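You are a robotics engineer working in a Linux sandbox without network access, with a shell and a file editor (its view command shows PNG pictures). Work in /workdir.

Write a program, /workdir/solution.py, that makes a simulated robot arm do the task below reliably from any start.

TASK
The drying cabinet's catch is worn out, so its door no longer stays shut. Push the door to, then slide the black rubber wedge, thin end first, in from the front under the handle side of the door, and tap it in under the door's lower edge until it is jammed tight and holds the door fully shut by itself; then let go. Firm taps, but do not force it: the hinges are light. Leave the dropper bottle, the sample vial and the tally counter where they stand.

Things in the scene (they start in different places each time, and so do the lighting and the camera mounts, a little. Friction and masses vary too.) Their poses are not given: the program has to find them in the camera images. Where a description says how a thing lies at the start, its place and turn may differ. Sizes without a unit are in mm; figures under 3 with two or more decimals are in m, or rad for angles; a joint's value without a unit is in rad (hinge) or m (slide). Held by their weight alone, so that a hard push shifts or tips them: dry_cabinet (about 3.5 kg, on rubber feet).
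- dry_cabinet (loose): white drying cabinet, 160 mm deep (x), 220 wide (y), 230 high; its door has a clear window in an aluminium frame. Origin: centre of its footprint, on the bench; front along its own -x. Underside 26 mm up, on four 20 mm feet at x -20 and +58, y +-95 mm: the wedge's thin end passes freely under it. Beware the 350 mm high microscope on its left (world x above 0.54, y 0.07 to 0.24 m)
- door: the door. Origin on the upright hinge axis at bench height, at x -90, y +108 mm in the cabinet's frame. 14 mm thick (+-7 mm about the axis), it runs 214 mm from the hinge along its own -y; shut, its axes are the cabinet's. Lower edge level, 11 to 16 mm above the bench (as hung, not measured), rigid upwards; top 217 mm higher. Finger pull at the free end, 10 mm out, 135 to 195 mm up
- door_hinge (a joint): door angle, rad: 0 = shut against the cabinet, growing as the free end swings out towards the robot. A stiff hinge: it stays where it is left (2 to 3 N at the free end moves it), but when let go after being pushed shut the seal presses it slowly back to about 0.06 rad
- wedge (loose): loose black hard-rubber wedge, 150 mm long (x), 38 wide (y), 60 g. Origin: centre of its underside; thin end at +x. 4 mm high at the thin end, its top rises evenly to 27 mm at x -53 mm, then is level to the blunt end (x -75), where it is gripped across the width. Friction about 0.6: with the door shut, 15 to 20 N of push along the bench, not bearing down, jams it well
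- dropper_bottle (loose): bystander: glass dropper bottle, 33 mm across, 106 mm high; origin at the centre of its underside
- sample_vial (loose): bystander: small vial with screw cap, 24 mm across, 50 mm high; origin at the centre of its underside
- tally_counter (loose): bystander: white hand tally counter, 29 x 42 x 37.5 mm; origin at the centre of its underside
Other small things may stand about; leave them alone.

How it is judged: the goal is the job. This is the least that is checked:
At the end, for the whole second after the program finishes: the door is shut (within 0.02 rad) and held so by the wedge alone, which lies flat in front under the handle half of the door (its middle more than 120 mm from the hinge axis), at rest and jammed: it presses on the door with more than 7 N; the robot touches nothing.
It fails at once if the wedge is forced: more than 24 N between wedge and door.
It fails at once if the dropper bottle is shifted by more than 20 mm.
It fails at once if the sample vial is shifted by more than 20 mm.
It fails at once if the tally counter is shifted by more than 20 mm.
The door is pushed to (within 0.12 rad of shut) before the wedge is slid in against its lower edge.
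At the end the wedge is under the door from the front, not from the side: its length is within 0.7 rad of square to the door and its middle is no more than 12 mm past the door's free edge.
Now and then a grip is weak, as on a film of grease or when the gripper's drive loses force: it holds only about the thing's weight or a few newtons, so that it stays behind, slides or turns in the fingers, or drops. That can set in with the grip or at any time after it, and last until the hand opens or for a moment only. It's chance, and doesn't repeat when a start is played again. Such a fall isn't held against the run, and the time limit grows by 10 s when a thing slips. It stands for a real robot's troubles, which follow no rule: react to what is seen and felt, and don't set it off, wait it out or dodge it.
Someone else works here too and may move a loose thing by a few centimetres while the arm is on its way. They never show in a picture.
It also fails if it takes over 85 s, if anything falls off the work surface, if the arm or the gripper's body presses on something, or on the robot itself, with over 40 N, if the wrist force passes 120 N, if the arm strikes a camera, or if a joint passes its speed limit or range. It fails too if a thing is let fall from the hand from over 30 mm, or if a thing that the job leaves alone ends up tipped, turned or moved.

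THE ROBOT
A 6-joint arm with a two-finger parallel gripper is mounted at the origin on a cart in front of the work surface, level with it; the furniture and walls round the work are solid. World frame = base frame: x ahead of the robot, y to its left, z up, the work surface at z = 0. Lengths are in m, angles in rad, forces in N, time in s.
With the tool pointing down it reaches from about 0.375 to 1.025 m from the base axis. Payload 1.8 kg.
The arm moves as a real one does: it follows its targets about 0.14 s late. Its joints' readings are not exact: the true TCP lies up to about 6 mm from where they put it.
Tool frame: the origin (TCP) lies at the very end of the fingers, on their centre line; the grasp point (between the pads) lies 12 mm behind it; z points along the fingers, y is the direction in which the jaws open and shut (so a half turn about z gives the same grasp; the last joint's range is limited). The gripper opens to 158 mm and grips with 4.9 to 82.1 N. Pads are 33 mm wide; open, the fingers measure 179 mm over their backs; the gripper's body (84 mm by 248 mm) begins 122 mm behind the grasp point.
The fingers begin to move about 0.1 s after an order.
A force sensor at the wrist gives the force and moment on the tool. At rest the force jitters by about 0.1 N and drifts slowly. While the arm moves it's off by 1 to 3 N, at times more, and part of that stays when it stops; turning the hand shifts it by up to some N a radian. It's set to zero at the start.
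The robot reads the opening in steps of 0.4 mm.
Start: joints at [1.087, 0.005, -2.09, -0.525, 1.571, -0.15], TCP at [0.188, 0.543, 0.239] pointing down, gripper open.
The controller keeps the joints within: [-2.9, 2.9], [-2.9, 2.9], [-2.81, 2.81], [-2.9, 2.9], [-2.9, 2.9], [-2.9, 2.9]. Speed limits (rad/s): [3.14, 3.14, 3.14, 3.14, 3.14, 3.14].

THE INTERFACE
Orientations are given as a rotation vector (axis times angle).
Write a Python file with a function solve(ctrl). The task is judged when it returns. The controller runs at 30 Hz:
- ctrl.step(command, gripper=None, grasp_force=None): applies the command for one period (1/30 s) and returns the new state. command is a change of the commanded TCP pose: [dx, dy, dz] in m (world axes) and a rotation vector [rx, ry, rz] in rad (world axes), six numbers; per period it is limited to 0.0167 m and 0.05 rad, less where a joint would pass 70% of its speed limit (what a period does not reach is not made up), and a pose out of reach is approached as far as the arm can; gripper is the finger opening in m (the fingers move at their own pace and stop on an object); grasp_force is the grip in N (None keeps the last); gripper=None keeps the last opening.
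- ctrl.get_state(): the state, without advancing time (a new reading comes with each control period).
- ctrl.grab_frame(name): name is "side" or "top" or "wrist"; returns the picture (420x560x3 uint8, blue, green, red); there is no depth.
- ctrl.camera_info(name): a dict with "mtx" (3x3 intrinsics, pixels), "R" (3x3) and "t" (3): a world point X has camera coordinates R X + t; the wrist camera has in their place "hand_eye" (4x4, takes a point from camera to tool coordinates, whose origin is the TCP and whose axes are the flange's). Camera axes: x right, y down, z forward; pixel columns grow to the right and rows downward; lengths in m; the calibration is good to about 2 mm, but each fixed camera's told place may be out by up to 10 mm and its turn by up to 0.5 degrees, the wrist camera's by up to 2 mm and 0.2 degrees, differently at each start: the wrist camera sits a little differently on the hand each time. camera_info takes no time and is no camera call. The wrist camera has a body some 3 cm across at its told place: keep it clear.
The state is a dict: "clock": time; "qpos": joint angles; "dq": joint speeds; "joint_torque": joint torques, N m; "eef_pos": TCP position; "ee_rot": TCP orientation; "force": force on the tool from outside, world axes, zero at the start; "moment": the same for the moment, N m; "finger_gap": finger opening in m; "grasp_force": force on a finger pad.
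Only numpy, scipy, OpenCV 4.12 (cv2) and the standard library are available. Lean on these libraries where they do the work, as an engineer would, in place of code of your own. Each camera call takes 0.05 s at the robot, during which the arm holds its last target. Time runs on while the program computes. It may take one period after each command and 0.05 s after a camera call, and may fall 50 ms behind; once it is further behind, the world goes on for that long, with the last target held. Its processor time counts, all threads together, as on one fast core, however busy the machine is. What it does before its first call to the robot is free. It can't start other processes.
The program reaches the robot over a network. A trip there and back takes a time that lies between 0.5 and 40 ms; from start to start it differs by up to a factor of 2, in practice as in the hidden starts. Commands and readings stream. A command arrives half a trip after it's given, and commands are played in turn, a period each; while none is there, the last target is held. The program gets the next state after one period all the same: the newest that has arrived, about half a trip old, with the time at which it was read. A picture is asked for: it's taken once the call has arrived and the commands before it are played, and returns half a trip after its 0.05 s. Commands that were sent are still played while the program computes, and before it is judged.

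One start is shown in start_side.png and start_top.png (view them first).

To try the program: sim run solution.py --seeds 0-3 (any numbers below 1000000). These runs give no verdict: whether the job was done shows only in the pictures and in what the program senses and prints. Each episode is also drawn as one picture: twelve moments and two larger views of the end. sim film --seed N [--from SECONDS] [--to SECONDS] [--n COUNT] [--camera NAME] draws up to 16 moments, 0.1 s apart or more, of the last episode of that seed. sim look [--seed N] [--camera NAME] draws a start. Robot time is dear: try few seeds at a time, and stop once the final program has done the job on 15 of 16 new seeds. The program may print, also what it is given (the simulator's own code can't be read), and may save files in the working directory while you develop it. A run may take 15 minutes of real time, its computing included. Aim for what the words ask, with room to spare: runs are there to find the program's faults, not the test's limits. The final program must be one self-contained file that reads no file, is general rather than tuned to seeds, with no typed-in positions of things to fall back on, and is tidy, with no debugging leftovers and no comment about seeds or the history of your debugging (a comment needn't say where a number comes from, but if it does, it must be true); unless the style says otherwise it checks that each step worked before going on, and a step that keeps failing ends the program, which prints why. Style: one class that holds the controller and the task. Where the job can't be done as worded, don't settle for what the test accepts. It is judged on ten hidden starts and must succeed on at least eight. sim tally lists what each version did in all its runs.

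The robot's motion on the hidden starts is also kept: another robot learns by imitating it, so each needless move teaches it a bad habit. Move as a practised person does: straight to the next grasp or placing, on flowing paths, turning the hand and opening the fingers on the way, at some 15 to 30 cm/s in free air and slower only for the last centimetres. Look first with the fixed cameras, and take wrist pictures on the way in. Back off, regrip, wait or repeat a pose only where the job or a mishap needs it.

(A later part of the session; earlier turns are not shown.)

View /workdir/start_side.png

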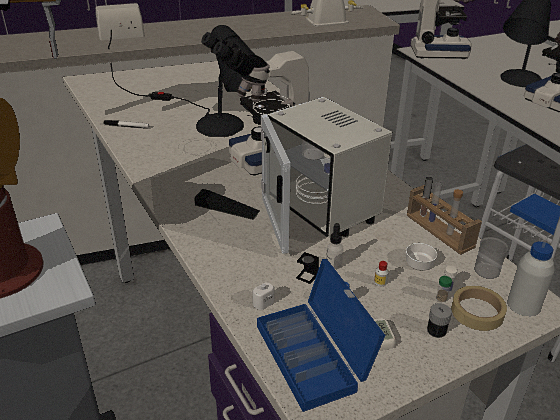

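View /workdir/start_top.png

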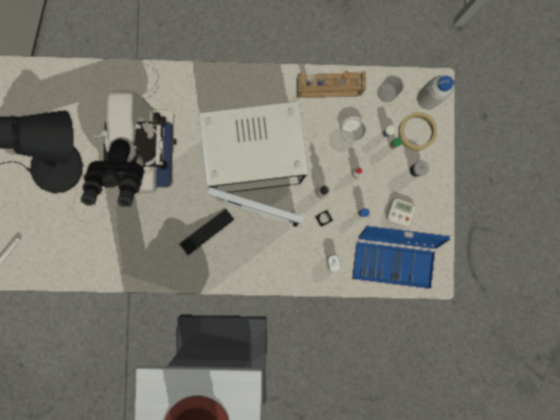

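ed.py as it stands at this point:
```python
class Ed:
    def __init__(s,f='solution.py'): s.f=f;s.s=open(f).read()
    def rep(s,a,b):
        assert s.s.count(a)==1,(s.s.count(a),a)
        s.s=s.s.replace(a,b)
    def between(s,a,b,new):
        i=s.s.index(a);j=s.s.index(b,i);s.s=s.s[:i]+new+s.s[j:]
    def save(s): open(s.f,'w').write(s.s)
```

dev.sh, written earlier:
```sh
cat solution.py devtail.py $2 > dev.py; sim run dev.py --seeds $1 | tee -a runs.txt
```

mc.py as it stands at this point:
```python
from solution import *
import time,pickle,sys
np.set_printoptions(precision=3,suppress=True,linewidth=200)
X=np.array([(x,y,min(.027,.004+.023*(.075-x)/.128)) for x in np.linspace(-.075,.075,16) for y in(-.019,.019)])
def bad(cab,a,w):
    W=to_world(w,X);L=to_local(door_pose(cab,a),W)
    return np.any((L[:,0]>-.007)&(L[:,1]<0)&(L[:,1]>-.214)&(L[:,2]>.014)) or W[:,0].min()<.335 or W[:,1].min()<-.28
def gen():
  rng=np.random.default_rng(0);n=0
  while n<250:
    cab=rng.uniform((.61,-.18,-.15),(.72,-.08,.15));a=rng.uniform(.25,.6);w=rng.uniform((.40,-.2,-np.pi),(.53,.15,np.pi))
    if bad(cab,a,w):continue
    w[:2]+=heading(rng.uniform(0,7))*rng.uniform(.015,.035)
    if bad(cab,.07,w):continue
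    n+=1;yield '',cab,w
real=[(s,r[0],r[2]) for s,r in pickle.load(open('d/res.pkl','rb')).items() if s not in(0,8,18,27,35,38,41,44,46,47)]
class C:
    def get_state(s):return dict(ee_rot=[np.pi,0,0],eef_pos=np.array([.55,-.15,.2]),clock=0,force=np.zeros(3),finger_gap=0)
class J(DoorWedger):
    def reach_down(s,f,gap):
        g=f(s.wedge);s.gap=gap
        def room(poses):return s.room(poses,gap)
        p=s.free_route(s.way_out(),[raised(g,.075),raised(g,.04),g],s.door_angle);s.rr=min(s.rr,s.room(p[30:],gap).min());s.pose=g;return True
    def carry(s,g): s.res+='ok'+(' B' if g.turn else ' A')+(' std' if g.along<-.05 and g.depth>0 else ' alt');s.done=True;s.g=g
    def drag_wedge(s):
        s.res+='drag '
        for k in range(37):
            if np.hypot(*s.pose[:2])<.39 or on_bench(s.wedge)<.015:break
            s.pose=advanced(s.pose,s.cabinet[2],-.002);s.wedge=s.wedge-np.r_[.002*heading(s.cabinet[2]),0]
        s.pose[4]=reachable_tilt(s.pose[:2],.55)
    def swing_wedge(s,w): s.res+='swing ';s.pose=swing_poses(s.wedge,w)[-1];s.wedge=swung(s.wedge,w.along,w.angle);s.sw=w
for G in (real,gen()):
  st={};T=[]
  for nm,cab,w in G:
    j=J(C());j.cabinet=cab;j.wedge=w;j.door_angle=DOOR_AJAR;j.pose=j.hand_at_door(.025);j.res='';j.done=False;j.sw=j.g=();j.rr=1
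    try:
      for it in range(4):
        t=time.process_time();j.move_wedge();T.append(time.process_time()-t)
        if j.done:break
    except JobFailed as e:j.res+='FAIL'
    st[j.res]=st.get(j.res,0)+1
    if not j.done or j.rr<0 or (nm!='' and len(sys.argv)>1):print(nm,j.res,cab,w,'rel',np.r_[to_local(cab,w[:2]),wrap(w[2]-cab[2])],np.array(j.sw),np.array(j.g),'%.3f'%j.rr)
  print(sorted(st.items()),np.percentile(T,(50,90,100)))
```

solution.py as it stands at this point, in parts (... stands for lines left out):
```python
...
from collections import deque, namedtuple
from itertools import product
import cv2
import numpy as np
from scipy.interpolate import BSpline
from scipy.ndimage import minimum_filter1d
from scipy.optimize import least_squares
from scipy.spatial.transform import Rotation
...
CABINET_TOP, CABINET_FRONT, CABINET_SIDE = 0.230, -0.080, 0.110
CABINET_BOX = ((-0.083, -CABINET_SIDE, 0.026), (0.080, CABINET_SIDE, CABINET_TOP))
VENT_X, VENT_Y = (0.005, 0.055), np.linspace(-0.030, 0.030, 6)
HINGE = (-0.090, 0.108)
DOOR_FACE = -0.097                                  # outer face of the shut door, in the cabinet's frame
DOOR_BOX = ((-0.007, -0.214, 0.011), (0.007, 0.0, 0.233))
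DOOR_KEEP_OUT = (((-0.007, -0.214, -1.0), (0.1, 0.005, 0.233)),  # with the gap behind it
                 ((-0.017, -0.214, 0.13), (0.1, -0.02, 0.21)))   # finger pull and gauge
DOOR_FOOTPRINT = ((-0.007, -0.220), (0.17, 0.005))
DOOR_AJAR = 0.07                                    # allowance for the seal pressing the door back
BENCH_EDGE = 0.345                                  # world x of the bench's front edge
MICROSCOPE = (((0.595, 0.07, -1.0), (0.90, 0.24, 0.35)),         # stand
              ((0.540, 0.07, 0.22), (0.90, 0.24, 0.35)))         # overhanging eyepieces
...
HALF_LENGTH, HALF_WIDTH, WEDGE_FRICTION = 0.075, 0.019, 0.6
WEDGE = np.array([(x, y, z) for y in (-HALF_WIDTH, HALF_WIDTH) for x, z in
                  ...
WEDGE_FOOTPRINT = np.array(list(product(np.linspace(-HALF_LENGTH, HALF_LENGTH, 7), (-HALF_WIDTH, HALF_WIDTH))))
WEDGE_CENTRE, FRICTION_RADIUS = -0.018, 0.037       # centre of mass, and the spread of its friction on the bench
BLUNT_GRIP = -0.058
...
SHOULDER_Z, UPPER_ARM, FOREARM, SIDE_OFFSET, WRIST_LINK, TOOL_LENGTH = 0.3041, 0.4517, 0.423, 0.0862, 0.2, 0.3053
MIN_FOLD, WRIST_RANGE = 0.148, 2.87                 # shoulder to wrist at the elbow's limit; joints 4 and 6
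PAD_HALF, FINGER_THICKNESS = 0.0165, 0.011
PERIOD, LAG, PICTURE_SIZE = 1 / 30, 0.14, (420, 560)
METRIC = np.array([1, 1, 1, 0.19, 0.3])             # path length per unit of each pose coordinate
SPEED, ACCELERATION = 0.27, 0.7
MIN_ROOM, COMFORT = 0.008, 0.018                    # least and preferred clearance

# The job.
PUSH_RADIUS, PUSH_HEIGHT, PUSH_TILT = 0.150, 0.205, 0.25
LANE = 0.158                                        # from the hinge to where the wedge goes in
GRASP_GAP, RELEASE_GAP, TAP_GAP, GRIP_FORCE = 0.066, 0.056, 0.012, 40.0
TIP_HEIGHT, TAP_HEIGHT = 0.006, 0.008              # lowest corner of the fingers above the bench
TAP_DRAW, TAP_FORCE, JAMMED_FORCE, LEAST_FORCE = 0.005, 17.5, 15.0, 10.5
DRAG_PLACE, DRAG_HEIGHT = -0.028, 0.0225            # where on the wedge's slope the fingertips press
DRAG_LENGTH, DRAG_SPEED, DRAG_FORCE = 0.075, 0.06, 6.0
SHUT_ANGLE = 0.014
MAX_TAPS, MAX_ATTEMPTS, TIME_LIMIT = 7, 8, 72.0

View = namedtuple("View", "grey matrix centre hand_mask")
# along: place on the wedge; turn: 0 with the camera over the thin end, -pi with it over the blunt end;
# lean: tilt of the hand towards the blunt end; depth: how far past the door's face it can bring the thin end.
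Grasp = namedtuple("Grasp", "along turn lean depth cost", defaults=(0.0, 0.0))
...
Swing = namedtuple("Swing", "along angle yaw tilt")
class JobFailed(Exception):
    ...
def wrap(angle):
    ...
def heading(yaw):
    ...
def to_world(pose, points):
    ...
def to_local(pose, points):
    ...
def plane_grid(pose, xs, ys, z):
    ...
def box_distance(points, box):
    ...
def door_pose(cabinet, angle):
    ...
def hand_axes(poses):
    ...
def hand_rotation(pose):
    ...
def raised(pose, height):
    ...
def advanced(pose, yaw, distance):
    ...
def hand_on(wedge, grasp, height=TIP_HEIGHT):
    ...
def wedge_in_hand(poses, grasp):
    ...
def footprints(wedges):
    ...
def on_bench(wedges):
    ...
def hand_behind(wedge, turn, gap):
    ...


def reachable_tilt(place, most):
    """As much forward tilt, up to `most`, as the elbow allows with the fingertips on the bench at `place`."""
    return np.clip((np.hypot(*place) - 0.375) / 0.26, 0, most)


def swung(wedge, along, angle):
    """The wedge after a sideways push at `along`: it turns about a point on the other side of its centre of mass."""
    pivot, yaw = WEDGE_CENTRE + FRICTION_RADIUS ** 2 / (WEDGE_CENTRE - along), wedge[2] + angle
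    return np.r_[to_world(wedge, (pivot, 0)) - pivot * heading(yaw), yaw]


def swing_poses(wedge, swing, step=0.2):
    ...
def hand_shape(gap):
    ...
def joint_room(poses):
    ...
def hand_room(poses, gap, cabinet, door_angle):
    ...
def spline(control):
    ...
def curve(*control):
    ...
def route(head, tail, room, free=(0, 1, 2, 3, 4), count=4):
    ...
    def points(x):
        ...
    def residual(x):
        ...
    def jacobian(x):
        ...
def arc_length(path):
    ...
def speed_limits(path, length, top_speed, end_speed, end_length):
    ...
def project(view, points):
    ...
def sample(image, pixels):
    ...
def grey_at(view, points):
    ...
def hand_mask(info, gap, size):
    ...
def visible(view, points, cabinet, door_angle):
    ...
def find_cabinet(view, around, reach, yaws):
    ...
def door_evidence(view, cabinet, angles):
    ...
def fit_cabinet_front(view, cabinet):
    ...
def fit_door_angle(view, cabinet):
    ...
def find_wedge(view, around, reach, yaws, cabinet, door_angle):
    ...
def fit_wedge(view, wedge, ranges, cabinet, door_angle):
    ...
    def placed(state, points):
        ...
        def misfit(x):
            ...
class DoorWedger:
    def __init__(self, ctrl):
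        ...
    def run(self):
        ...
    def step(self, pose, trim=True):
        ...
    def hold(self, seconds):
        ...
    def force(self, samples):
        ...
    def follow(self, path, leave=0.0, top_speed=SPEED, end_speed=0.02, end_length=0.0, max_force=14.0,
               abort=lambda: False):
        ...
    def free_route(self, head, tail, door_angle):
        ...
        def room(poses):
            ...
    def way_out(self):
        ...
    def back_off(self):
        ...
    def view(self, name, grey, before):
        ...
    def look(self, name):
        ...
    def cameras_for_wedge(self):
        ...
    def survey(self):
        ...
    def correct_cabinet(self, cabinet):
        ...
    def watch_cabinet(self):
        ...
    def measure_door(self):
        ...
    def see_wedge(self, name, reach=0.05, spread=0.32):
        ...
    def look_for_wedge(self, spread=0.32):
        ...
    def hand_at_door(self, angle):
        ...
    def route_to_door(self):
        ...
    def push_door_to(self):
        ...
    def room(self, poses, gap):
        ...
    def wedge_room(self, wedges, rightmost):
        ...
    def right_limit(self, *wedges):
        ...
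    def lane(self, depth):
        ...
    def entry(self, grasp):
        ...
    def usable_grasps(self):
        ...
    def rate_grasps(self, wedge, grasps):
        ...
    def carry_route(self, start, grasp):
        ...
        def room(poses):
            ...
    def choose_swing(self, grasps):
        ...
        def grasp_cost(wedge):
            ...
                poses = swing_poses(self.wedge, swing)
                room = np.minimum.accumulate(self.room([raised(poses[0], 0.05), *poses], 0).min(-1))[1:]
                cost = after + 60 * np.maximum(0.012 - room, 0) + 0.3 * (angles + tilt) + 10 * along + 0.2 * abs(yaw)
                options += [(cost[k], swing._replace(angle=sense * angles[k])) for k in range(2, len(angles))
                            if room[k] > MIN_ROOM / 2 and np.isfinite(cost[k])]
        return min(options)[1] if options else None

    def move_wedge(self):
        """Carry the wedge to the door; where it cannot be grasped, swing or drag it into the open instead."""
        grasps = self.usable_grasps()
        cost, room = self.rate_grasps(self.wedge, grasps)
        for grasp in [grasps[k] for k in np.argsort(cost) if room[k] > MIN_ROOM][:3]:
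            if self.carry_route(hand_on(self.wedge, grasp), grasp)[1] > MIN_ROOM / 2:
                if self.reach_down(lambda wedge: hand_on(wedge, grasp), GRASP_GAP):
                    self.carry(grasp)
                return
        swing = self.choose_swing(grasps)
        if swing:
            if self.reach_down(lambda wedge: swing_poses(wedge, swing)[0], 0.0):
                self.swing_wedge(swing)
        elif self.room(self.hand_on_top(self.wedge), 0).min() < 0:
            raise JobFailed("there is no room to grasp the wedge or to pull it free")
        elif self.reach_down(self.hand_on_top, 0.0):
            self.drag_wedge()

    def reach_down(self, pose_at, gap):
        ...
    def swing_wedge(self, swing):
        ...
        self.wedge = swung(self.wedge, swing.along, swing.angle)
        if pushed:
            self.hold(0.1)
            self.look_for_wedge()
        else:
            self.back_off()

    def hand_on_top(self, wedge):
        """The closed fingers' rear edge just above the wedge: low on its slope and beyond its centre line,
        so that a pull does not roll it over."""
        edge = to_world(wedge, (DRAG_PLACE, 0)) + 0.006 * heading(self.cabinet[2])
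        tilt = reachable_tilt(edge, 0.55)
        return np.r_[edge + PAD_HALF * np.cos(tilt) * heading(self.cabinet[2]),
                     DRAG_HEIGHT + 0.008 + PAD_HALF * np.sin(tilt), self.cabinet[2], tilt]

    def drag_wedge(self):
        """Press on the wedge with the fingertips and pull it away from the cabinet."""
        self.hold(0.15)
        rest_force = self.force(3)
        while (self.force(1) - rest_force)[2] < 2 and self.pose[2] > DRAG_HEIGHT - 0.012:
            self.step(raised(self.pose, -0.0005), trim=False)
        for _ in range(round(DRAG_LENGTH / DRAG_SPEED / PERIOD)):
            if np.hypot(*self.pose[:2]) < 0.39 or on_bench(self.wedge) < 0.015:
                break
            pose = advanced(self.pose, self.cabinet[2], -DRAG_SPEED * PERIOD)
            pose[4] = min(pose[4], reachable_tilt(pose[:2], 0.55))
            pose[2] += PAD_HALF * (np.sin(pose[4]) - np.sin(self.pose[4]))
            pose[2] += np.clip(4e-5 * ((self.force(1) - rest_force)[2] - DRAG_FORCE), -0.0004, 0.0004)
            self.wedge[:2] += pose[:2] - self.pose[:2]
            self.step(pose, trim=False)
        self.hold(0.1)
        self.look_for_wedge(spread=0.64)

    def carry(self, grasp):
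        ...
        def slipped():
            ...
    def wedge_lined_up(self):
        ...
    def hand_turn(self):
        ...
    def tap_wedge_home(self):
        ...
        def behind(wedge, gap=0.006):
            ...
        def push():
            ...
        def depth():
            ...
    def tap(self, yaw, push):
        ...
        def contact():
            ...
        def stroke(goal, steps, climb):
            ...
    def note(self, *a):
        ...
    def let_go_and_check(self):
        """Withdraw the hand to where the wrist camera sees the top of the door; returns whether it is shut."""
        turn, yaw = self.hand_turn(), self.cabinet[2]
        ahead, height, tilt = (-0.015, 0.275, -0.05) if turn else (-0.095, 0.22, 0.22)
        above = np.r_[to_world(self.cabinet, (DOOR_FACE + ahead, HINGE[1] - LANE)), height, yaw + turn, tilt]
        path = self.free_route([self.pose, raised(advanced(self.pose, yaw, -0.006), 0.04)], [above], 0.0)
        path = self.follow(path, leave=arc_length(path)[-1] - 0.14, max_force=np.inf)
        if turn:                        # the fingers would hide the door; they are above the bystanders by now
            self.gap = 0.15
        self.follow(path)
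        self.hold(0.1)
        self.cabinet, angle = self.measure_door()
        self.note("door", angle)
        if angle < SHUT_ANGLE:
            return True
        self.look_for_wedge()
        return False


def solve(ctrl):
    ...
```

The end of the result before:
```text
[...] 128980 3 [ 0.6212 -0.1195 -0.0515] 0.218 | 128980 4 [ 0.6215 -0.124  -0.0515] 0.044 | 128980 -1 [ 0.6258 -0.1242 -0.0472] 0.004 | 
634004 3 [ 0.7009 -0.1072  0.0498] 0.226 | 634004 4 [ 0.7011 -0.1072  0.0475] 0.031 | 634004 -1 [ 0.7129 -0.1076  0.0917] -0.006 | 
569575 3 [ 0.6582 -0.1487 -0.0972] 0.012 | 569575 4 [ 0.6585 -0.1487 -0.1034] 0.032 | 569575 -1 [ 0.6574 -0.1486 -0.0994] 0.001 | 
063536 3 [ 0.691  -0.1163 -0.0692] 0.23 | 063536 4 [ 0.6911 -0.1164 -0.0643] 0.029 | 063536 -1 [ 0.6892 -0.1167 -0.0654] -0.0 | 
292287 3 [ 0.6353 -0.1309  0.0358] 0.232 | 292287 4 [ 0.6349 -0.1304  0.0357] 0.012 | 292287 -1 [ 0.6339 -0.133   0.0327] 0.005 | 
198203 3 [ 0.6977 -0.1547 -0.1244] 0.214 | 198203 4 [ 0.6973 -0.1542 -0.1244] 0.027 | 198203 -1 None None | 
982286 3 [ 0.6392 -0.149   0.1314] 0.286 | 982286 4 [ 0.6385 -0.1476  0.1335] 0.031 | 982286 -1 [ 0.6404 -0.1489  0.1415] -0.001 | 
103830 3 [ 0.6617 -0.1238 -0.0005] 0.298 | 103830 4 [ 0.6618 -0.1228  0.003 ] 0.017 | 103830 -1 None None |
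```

```bash
cd /workdir; python3 - <<'E'
from ed import *
e=Ed()
e.between("        elif self.room(self.hand_on_top","    def reach_down",'''            return
        along, yaw = self.choose_drag()
        if self.reach_down(lambda wedge: hand_on_top(wedge, along, yaw), 0.0):
            self.drag_wedge()

''')
e.rep("    def move_wedge(self):",'''    def choose_drag(self):
        """Where on the wedge to press for dragging it, and the hand's yaw: the first choice with enough room."""
        options = list(product((-0.028, -0.064, 0.02), self.cabinet[2] + np.array([0, -0.5, 0.5])))
        poses = np.array([hand_on_top(self.wedge, along, yaw) for along, yaw in options])
        room = np.minimum(self.room([poses, raised(poses, 0.05)], 0).min((0, 2)), MIN_ROOM)
        if room.max() < 0:
            raise JobFailed("there is no room to grasp the wedge or to pull it free")
        return options[room.argmax()]

    def move_wedge(self):''')
e.between("    def hand_on_top(self","    def drag_wedge","")
e.rep("def swung(",'''def hand_on_top(wedge, along, yaw):
    """Pose of the closed hand with the fingers' rear edge just above the wedge,
    a little beyond its centre line so that a pull does not roll it over."""
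    edge = to_world(wedge, (along, 0)) + 0.006 * heading(yaw)
    tilt = reachable_tilt(edge, DRAG_TILT)
    top = np.interp(along, WEDGE[4:1:-1, 0], WEDGE[4:1:-1, 2])
    return np.r_[edge + PAD_HALF * np.cos(tilt) * heading(yaw), top + 0.008 + PAD_HALF * np.sin(tilt), yaw, tilt]


def swung(''')
e.rep("""        rest_force = self.force(3)
        while (self.force(1) - rest_force)[2] < 2 and self.pose[2] > DRAG_HEIGHT - 0.012:""","""        rest_force, lowest = self.force(3), self.pose[2] - 0.022
        while (self.force(1) - rest_force)[2] < 2 and self.pose[2] > lowest:""")
e.rep("reachable_tilt(pose[:2], 0.55)","reachable_tilt(pose[:2], DRAG_TILT)")
e.between("DRAG_PLACE, DRAG_HEIGHT","SHUT_ANGLE","DRAG_LENGTH, DRAG_SPEED, DRAG_FORCE, DRAG_TILT = 0.075, 0.06, 6.0, 0.55\n")
e.save()
E
python3 mc.py; sh dev.sh 100-107 | cut -c1-150 | grep -v -E 'watch_cab|picture'
```

```text
[('drag swing ok B alt', 1), ('ok A alt', 2), ('ok A std', 20), ('ok B alt', 9), ('swing ok A std', 16)] [0.068 0.111 0.219]
[('drag ok A alt', 2), ('drag ok A std', 1), ('drag ok B alt', 3), ('drag swing ok A std', 3), ('ok A alt', 13), ('ok A std', 115), ('ok B alt', 31), ('ok B std', 5), ('swing ok A alt', 1), ('swing ok A std', 76)] [0.086 0.15  0.206]
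seed 100: ran (5.55 s, 0.07 s of it while the program computed)
  peaks (forces smoothed over 0.04 s; joint_speed as a share of its limit): {'wrist_N': 13.0, 'joint_speed': 0.26}
  printed:
     0.00- 0.10 survey (array([ 0.579, -0.111, -0.132]), 0.57, array([0.412, 0.02 , 2.67 ]))
    STOPPED the cabinet's front edge is not where it should be
    id 941832
seed 101: ran (21.42 s, 0.14 s of it while the program computed)
  peaks (forces smoothed over 0.04 s; joint_speed as a share of its limit): {'wrist_N': 18.77, 'joint_speed': 0.5}
  printed:
     0.00- 0.10 survey (array([ 0.651, -0.108,  0.026]), 0.34, array([0.454, 0.077, 1.257]))
     3.97- 4.03 measure_door (array([ 0.652, -0.098,  0.026]), np.float64(0.2399999999999998))
     4.89- 4.94 measure_door (array([ 0.652, -0.097,  0.028]), np.float64(0.03799999999999995))
     4.94- 4.99 see_wedge side True [ 0.457  0.083 -1.917] shown 1.00 share 0.94 tcp [ 0.536 -0.143  0.205  0.026  0.25 ]
     6.45- 6.50 see_wedge side True [ 0.457  0.083 -1.917] shown 1.00 share 0.95 tcp [0.512 0.079 0.119 0.018 0.548]
     6.87- 6.92 see_wedge side True [ 0.457  0.083 -1.919] shown 1.00 share 0.95 tcp [0.524 0.117 0.059 0.026 0.599]
     4.99- 7.62 reach_down True
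     9.18- 9.23 see_wedge wrist True [ 0.416  0.093 -0.793] shown 0.59 share 0.99 tcp [0.423 0.145 0.011 0.026 0.278]
     7.62- 9.23 swing_wedge [-0.055  1.2    0.026  0.6  ]
    10.20-10.25 see_wedge wrist True [ 0.413  0.092 -0.801] shown 1.00 share 0.99 tcp [ 0.388  0.137  0.101 -0.569  0.149]
    10.68-10.74 see_wedge wrist True [ 0.415  0.092 -0.788] shown 1.00 share 0.97 tcp [ 0.373  0.133  0.05  -0.797  0.1  ]
     9.23-11.41 reach_down True
    14.16-14.21 see_wedge wrist True [ 0.505 -0.151  0.021] shown 0.70 share 1.00 tcp [ 0.445 -0.154  0.009  0.026  0.1  ]
    11.41-14.21 carry [-0.058  0.     0.1    0.022 -0.32 ]
        tap 0.0100 0.0000 11.2405 -3.9645 11.2405 11.5793 -4.2934 0.0019
        tap 0.0130 -0.0003 15.4238 -0.3211 15.2358 17.5794 -3.1761 0.0020
    17.01-18.41 tap True
    14.21-18.41 tap_wedge_home True
    20.07-20.12 measure_door (array([ 0.651, -0.097,  0.031]), np.float64(-0.005000000000000013))
        door -0.0050
    DONE 20.125
    id 554502
seed 102: ran (21.01 s, 0.23 s of it while the program computed)
  peaks (forces smoothed over 0.04 s; joint_speed as a share of its limit): {'wrist_N': 16.11, 'joint_speed': 0.49}; upsets: ['wedge was moved 26 mm a
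  printed:
     0.00- 0.10 survey (array([ 0.594, -0.145, -0.061]), 0.49, array([0.458, 0.009, 1.885]))
     4.21- 4.26 measure_door (array([ 0.594, -0.133, -0.067]), np.float64(0.21599999999999983))
     5.09- 5.15 measure_door (array([ 0.594, -0.132, -0.061]), np.float64(0.025999999999999957))
     5.15- 5.20 see_wedge side True [ 0.442  0.019 -1.28 ] shown 1.00 share 0.84 tcp [ 0.474 -0.166  0.205 -0.067  0.25 ]
     6.58- 6.62 see_wedge wrist True [ 0.438  0.024 -1.274] shown 0.76 share 0.99 tcp [ 0.444  0.045  0.119 -0.071  0.251]
     7.03- 7.08 see_wedge wrist True [ 0.437  0.022 -1.271] shown 0.59 share 0.97 tcp [ 0.467  0.089  0.053 -0.067  0.25 ]
     5.20- 7.74 reach_down True
     8.78- 8.82 see_wedge wrist True [ 0.433  0.027 -0.49 ] shown 0.75 share 0.97 tcp [ 0.409  0.08   0.009 -0.067  0.16 ]
     7.74- 8.82 swing_wedge [-0.055  0.6   -0.067  0.25 ]
     9.62- 9.67 see_wedge wrist True [ 0.43   0.026 -0.499] shown 0.90 share 0.98 tcp [ 0.395  0.067  0.101 -0.29   0.076]
    10.17-10.22 see_wedge wrist True [ 0.432  0.026 -0.491] shown 1.00 share 0.98 tcp [ 0.38   0.054  0.046 -0.497  0.   ]
     8.82-10.88 reach_down True
    13.47-13.52 see_wedge wrist True [ 0.426 -0.171 -0.069] shown 0.79 share 0.99 tcp [ 0.366 -0.168  0.007 -0.067  0.   ]
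    10.88-13.52 carry [-0.058  0.     0.     0.005 -0.152]
        tap 0.0100 0.0000 8.1987 -3.5446 8.1987 8.2869 -3.9654 0.0047
        tap 0.0130 -0.0003 13.5594 -2.7565 13.5594 13.7707 -3.0227 0.0031
        tap 0.0150 -0.0006 16.0783 -3.8022 16.0783 17.0340 -4.1468 0.0021
    15.95-17.95 tap True
    13.52-17.95 tap_wedge_home True
    19.65-19.71 measure_door (array([ 0.593, -0.128, -0.059]), np.float64(-0.004000000000000014))
        door -0.0040
    DONE 19.7083
    id 297257
seed 103: ran (1.4 s)
  peaks (forces smoothed over 0.04 s; joint_speed as a share of its limit): {'wrist_N': 0.73, 'joint_speed': 0.0}
  printed:
    STOPPED no upright cabinet in view; it may have toppled
    id 964582
seed 104: ran (20.07 s, 0.15 s of it while the program computed)
  peaks (forces smoothed over 0.04 s; joint_speed as a share of its limit): {'wrist_N': 25.96, 'joint_speed': 0.38}
  printed:
     0.00- 0.10 survey (array([ 0.683, -0.124, -0.109]), 0.36, array([ 0.497, -0.077,  0.942]))
     4.04- 4.09 measure_door (array([ 0.693, -0.116, -0.115]), np.float64(0.2799999999999997))
     5.09- 5.14 measure_door (array([ 0.694, -0.115, -0.11 ]), np.float64(0.04299999999999994))
     5.14- 5.19 see_wedge side True [ 0.514 -0.064  0.914] shown 1.00 share 0.90 tcp [ 0.572 -0.143  0.205 -0.115  0.25 ]
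     6.33- 6.38 see_wedge wrist True [ 0.509 -0.07   0.915] shown 0.56 share 0.99 tcp [ 0.536 -0.128  0.132 -0.128  0.252]
     6.84- 6.90 see_wedge wrist True [ 0.506 -0.071  0.914] shown 0.64 share 0.99 tcp [ 0.514 -0.142  0.055 -0.115  0.25 ]
     5.19- 7.60 reach_down True
     8.57- 8.62 see_wedge wrist True [ 0.491 -0.067  0.227] shown 0.80 share 0.83 tcp [ 0.459 -0.114  0.01  -0.115  0.25 ]
     7.60- 8.62 swing_wedge [-0.055 -0.6   -0.115  0.25 ]
     9.32- 9.37 see_wedge wrist True [ 0.491 -0.065  0.224] shown 0.86 share 0.99 tcp [ 0.447 -0.098  0.101  0.048  0.178]
     9.87- 9.92 see_wedge wrist True [ 0.492 -0.066  0.218] shown 1.00 share 0.97 tcp [ 0.435 -0.078  0.05   0.223  0.1  ]
     8.62-10.58 reach_down True
    12.93-12.99 see_wedge wrist True [ 0.54  -0.147 -0.142] shown 0.70 share 0.98 tcp [ 0.481 -0.141  0.009 -0.115  0.1  ]
    10.58-12.99 carry [-0.058  0.     0.1    0.022 -0.32 ]
        tap 0.0100 0.0000 11.4240 -3.4629 11.4240 11.7726 -4.4727 0.0016
        tap 0.0130 -0.0003 19.6708 6.4101 15.8247 24.1146 -2.8886 0.0024
    15.66-17.06 tap True
    12.99-17.06 tap_wedge_home True
    18.73-18.77 measure_door (array([ 0.693, -0.116, -0.109]), np.float64(-0.005000000000000013))
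        door -0.0050
    DONE 18.775
    id 540849
seed 105: ran (22.9 s, 0.3 s of it while the program computed)
  peaks (forces smoothed over 0.04 s; joint_speed as a share of its limit): {'wrist_N': 25.15, 'joint_speed': 0.67}; upsets: ['wedge was moved 29 mm a
  printed:
     0.00- 0.10 survey (array([ 0.698, -0.116, -0.05 ]), 0.3, array([ 0.489, -0.016,  2.356]))
     3.99- 4.05 measure_door (array([ 0.695, -0.109, -0.044]), np.float64(0.20699999999999982))
     4.85- 4.90 measure_door (array([ 0.695, -0.108, -0.044]), np.float64(0.02799999999999996))
     4.90- 4.95 see_wedge side True [ 0.491 -0.009  2.397] shown 1.00 share 0.94 tcp [ 0.576 -0.145  0.205 -0.044  0.25 ]
     6.25- 6.30 see_wedge side True [0.513 0.01  2.392] shown 1.00 share 0.96 tcp [ 0.523 -0.031  0.118 -0.004  0.562]
     4.95- 6.30 reach_down False
     6.89- 6.94 see_wedge side True [0.513 0.01  2.393] shown 1.00 share 0.94 tcp [0.519 0.002 0.071 0.112 0.665]
     7.61- 7.66 see_wedge side True [0.513 0.01  2.383] shown 1.00 share 0.93 tcp [ 0.572  0.021  0.058 -0.042  0.601]
     6.30- 8.32 reach_down True
     9.93- 9.97 see_wedge wrist True [ 0.44  -0.026  1.385] shown 0.39 share 0.99 tcp [ 0.476 -0.054  0.012 -0.044  0.401]
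     8.32- 9.97 swing_wedge [-0.036 -1.2   -0.044  0.6  ]
    11.31-11.37 see_wedge wrist True [ 0.437 -0.027  1.412] shown 1.00 share 0.99 tcp [ 0.439 -0.077  0.099  1.09   0.162]
    11.80-11.85 see_wedge wrist True [ 0.439 -0.025  1.392] shown 1.00 share 0.99 tcp [ 0.428 -0.084  0.052  1.405  0.101]
     9.97-12.55 reach_down True
    15.23-15.28 see_wedge wrist True [ 0.543 -0.152 -0.038] shown 0.71 share 0.98 tcp [ 0.485 -0.15   0.009 -0.044  0.1  ]
    12.55-15.28 carry [-0.058  0.     0.1    0.022 -0.32 ]
        tap 0.0100 0.0000 10.9610 -4.8975 10.9610 10.9884 -5.4515 0.0013
        tap 0.0130 -0.0003 14.4497 0.6626 13.5416 17.2788 -4.6326 0.0036
        tap 0.0150 -0.0006 19.2317 7.1705 14.5667 22.9355 -6.0956 0.0046
    17.88-19.88 tap True
    15.28-19.88 tap_wedge_home True
    21.55-21.60 measure_door (array([ 0.699, -0.109, -0.025]), np.float64(-0.005000000000000013))
        door -0.0050
    DONE 21.6
    id 369538
seed 106: ran (20.09 s, 0.14 s of it while the program computed)
  peaks (forces smoothed over 0.04 s; joint_speed as a share of its limit): {'wrist_N': 21.93, 'joint_speed': 0.39}
  printed:
     0.00- 0.10 survey (array([ 0.641, -0.132, -0.128]), 0.22, array([0.486, 0.119, 2.356]))
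     3.81- 3.87 measure_door (array([ 0.649, -0.117, -0.128]), np.float64(0.010999999999999975))
     4.83- 4.88 measure_door (array([ 0.649, -0.117, -0.127]), np.float64(0.03599999999999995))
     4.88- 4.93 see_wedge side True [ 0.498  0.127 -0.758] shown 1.00 share 0.90 tcp [ 0.527 -0.143  0.205 -0.128  0.25 ]
     6.55- 6.60 see_wedge wrist True [ 0.489  0.131 -0.768] shown 0.77 share 0.91 tcp [ 0.462  0.157  0.111 -0.131  0.281]
     7.00- 7.05 see_wedge wrist True [ 0.488  0.129 -0.766] shown 0.73 share 1.00 tcp [ 0.482  0.202  0.05  -0.128  0.251]
     4.93- 7.72 reach_down True
     8.55- 8.60 see_wedge wrist True [ 0.484  0.129 -0.289] shown 0.79 share 1.00 tcp [ 0.445  0.174  0.01  -0.128  0.25 ]
     7.72- 8.60 swing_wedge [-0.055  0.4   -0.128  0.25 ]
     9.20- 9.25 see_wedge wrist True [ 0.483  0.128 -0.288] shown 0.86 share 0.98 tcp [ 0.44   0.165  0.097 -0.179  0.202]
     9.82- 9.88 see_wedge wrist True [ 0.485  0.129 -0.288] shown 1.00 share 0.97 tcp [ 0.428  0.145  0.049 -0.288  0.1  ]
     8.60-10.54 reach_down True
    13.09-13.14 see_wedge wrist True [ 0.495 -0.147 -0.128] shown 0.71 share 1.00 tcp [ 0.436 -0.14   0.009 -0.128  0.1  ]
    10.54-13.14 carry [-0.058  0.     0.1    0.022 -0.32 ]
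        tap 0.0100 0.0000 12.4957 -3.5662 12.4957 12.5978 -3.6776 0.0017
        tap 0.0125 -0.0003 15.7672 -1.4113 15.7622 17.8842 -3.8146 0.0020
    15.68-17.07 tap True
    13.14-17.07 tap_wedge_home True
    18.74-18.79 measure_door (array([ 0.649, -0.117, -0.13 ]), np.float64(-0.004000000000000014))
        door -0.0040
    DONE 18.7917
    id 802948
seed 107: ran (22.05 s, 0.2 s of it while the program computed)
  peaks (forces smoothed over 0.04 s; joint_speed as a share of its limit): {'wrist_N': 13.79, 'joint_speed': 0.66}
  printed:
     0.00- 0.10 survey (array([ 0.603, -0.132,  0.07 ]), 0.4, array([0.487, 0.152, 1.885]))
     4.10- 4.16 measure_door (array([ 0.61 , -0.119,  0.069]), np.float64(0.26199999999999973))
     5.12- 5.17 measure_door (array([ 0.611, -0.128,  0.069]), np.float64(0.03699999999999995))
     5.17- 5.22 see_wedge side True [ 0.499  0.164 -1.264] shown 1.00 share 0.87 tcp [ 0.495 -0.168  0.205  0.069  0.25 ]
     7.09- 7.14 see_wedge side True [ 0.499  0.164 -1.264] shown 1.00 share 0.87 tcp [0.524 0.178 0.115 0.061 0.556]
     7.54- 7.59 see_wedge side True [ 0.499  0.164 -1.264] shown 1.00 share 0.87 tcp [0.53  0.231 0.058 0.069 0.599]
     5.22- 8.26 reach_down True
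     9.46- 9.51 see_wedge wrist True [ 0.482  0.167 -0.307] shown 0.71 share 0.97 tcp [0.456 0.215 0.014 0.069 0.497]
     8.26- 9.51 swing_wedge [-0.055  0.8    0.069  0.6  ]
    10.43-10.48 see_wedge wrist True [ 0.481  0.166 -0.311] shown 1.00 share 0.98 tcp [ 0.437  0.195  0.103 -0.178  0.236]
    10.95-11.00 see_wedge wrist True [ 0.483  0.167 -0.309] shown 1.00 share 0.99 tcp [ 0.426  0.184  0.049 -0.31   0.101]
     9.51-11.67 reach_down True
    15.38-15.43 see_wedge wrist True [ 0.464 -0.179  0.06 ] shown 0.71 share 0.99 tcp [ 0.406 -0.183  0.009  0.069  0.1  ]
    11.67-15.43 carry [-0.058  0.     0.1    0.022 -0.32 ]
        tap 0.0100 0.0000 13.2994 -3.2104 13.2994 13.3294 -4.1730 0.0018
        tap 0.0121 -0.0003 13.6412 -3.2332 13.6412 13.8893 -3.7000 0.0031
    17.60-19.00 tap True
    15.43-19.00 tap_wedge_home True
    20.70-20.75 measure_door (array([ 0.612, -0.118,  0.079]), np.float64(0.0009999999999999818))
        door 0.0010
    DONE 20.75
    id 277598
8 run
```

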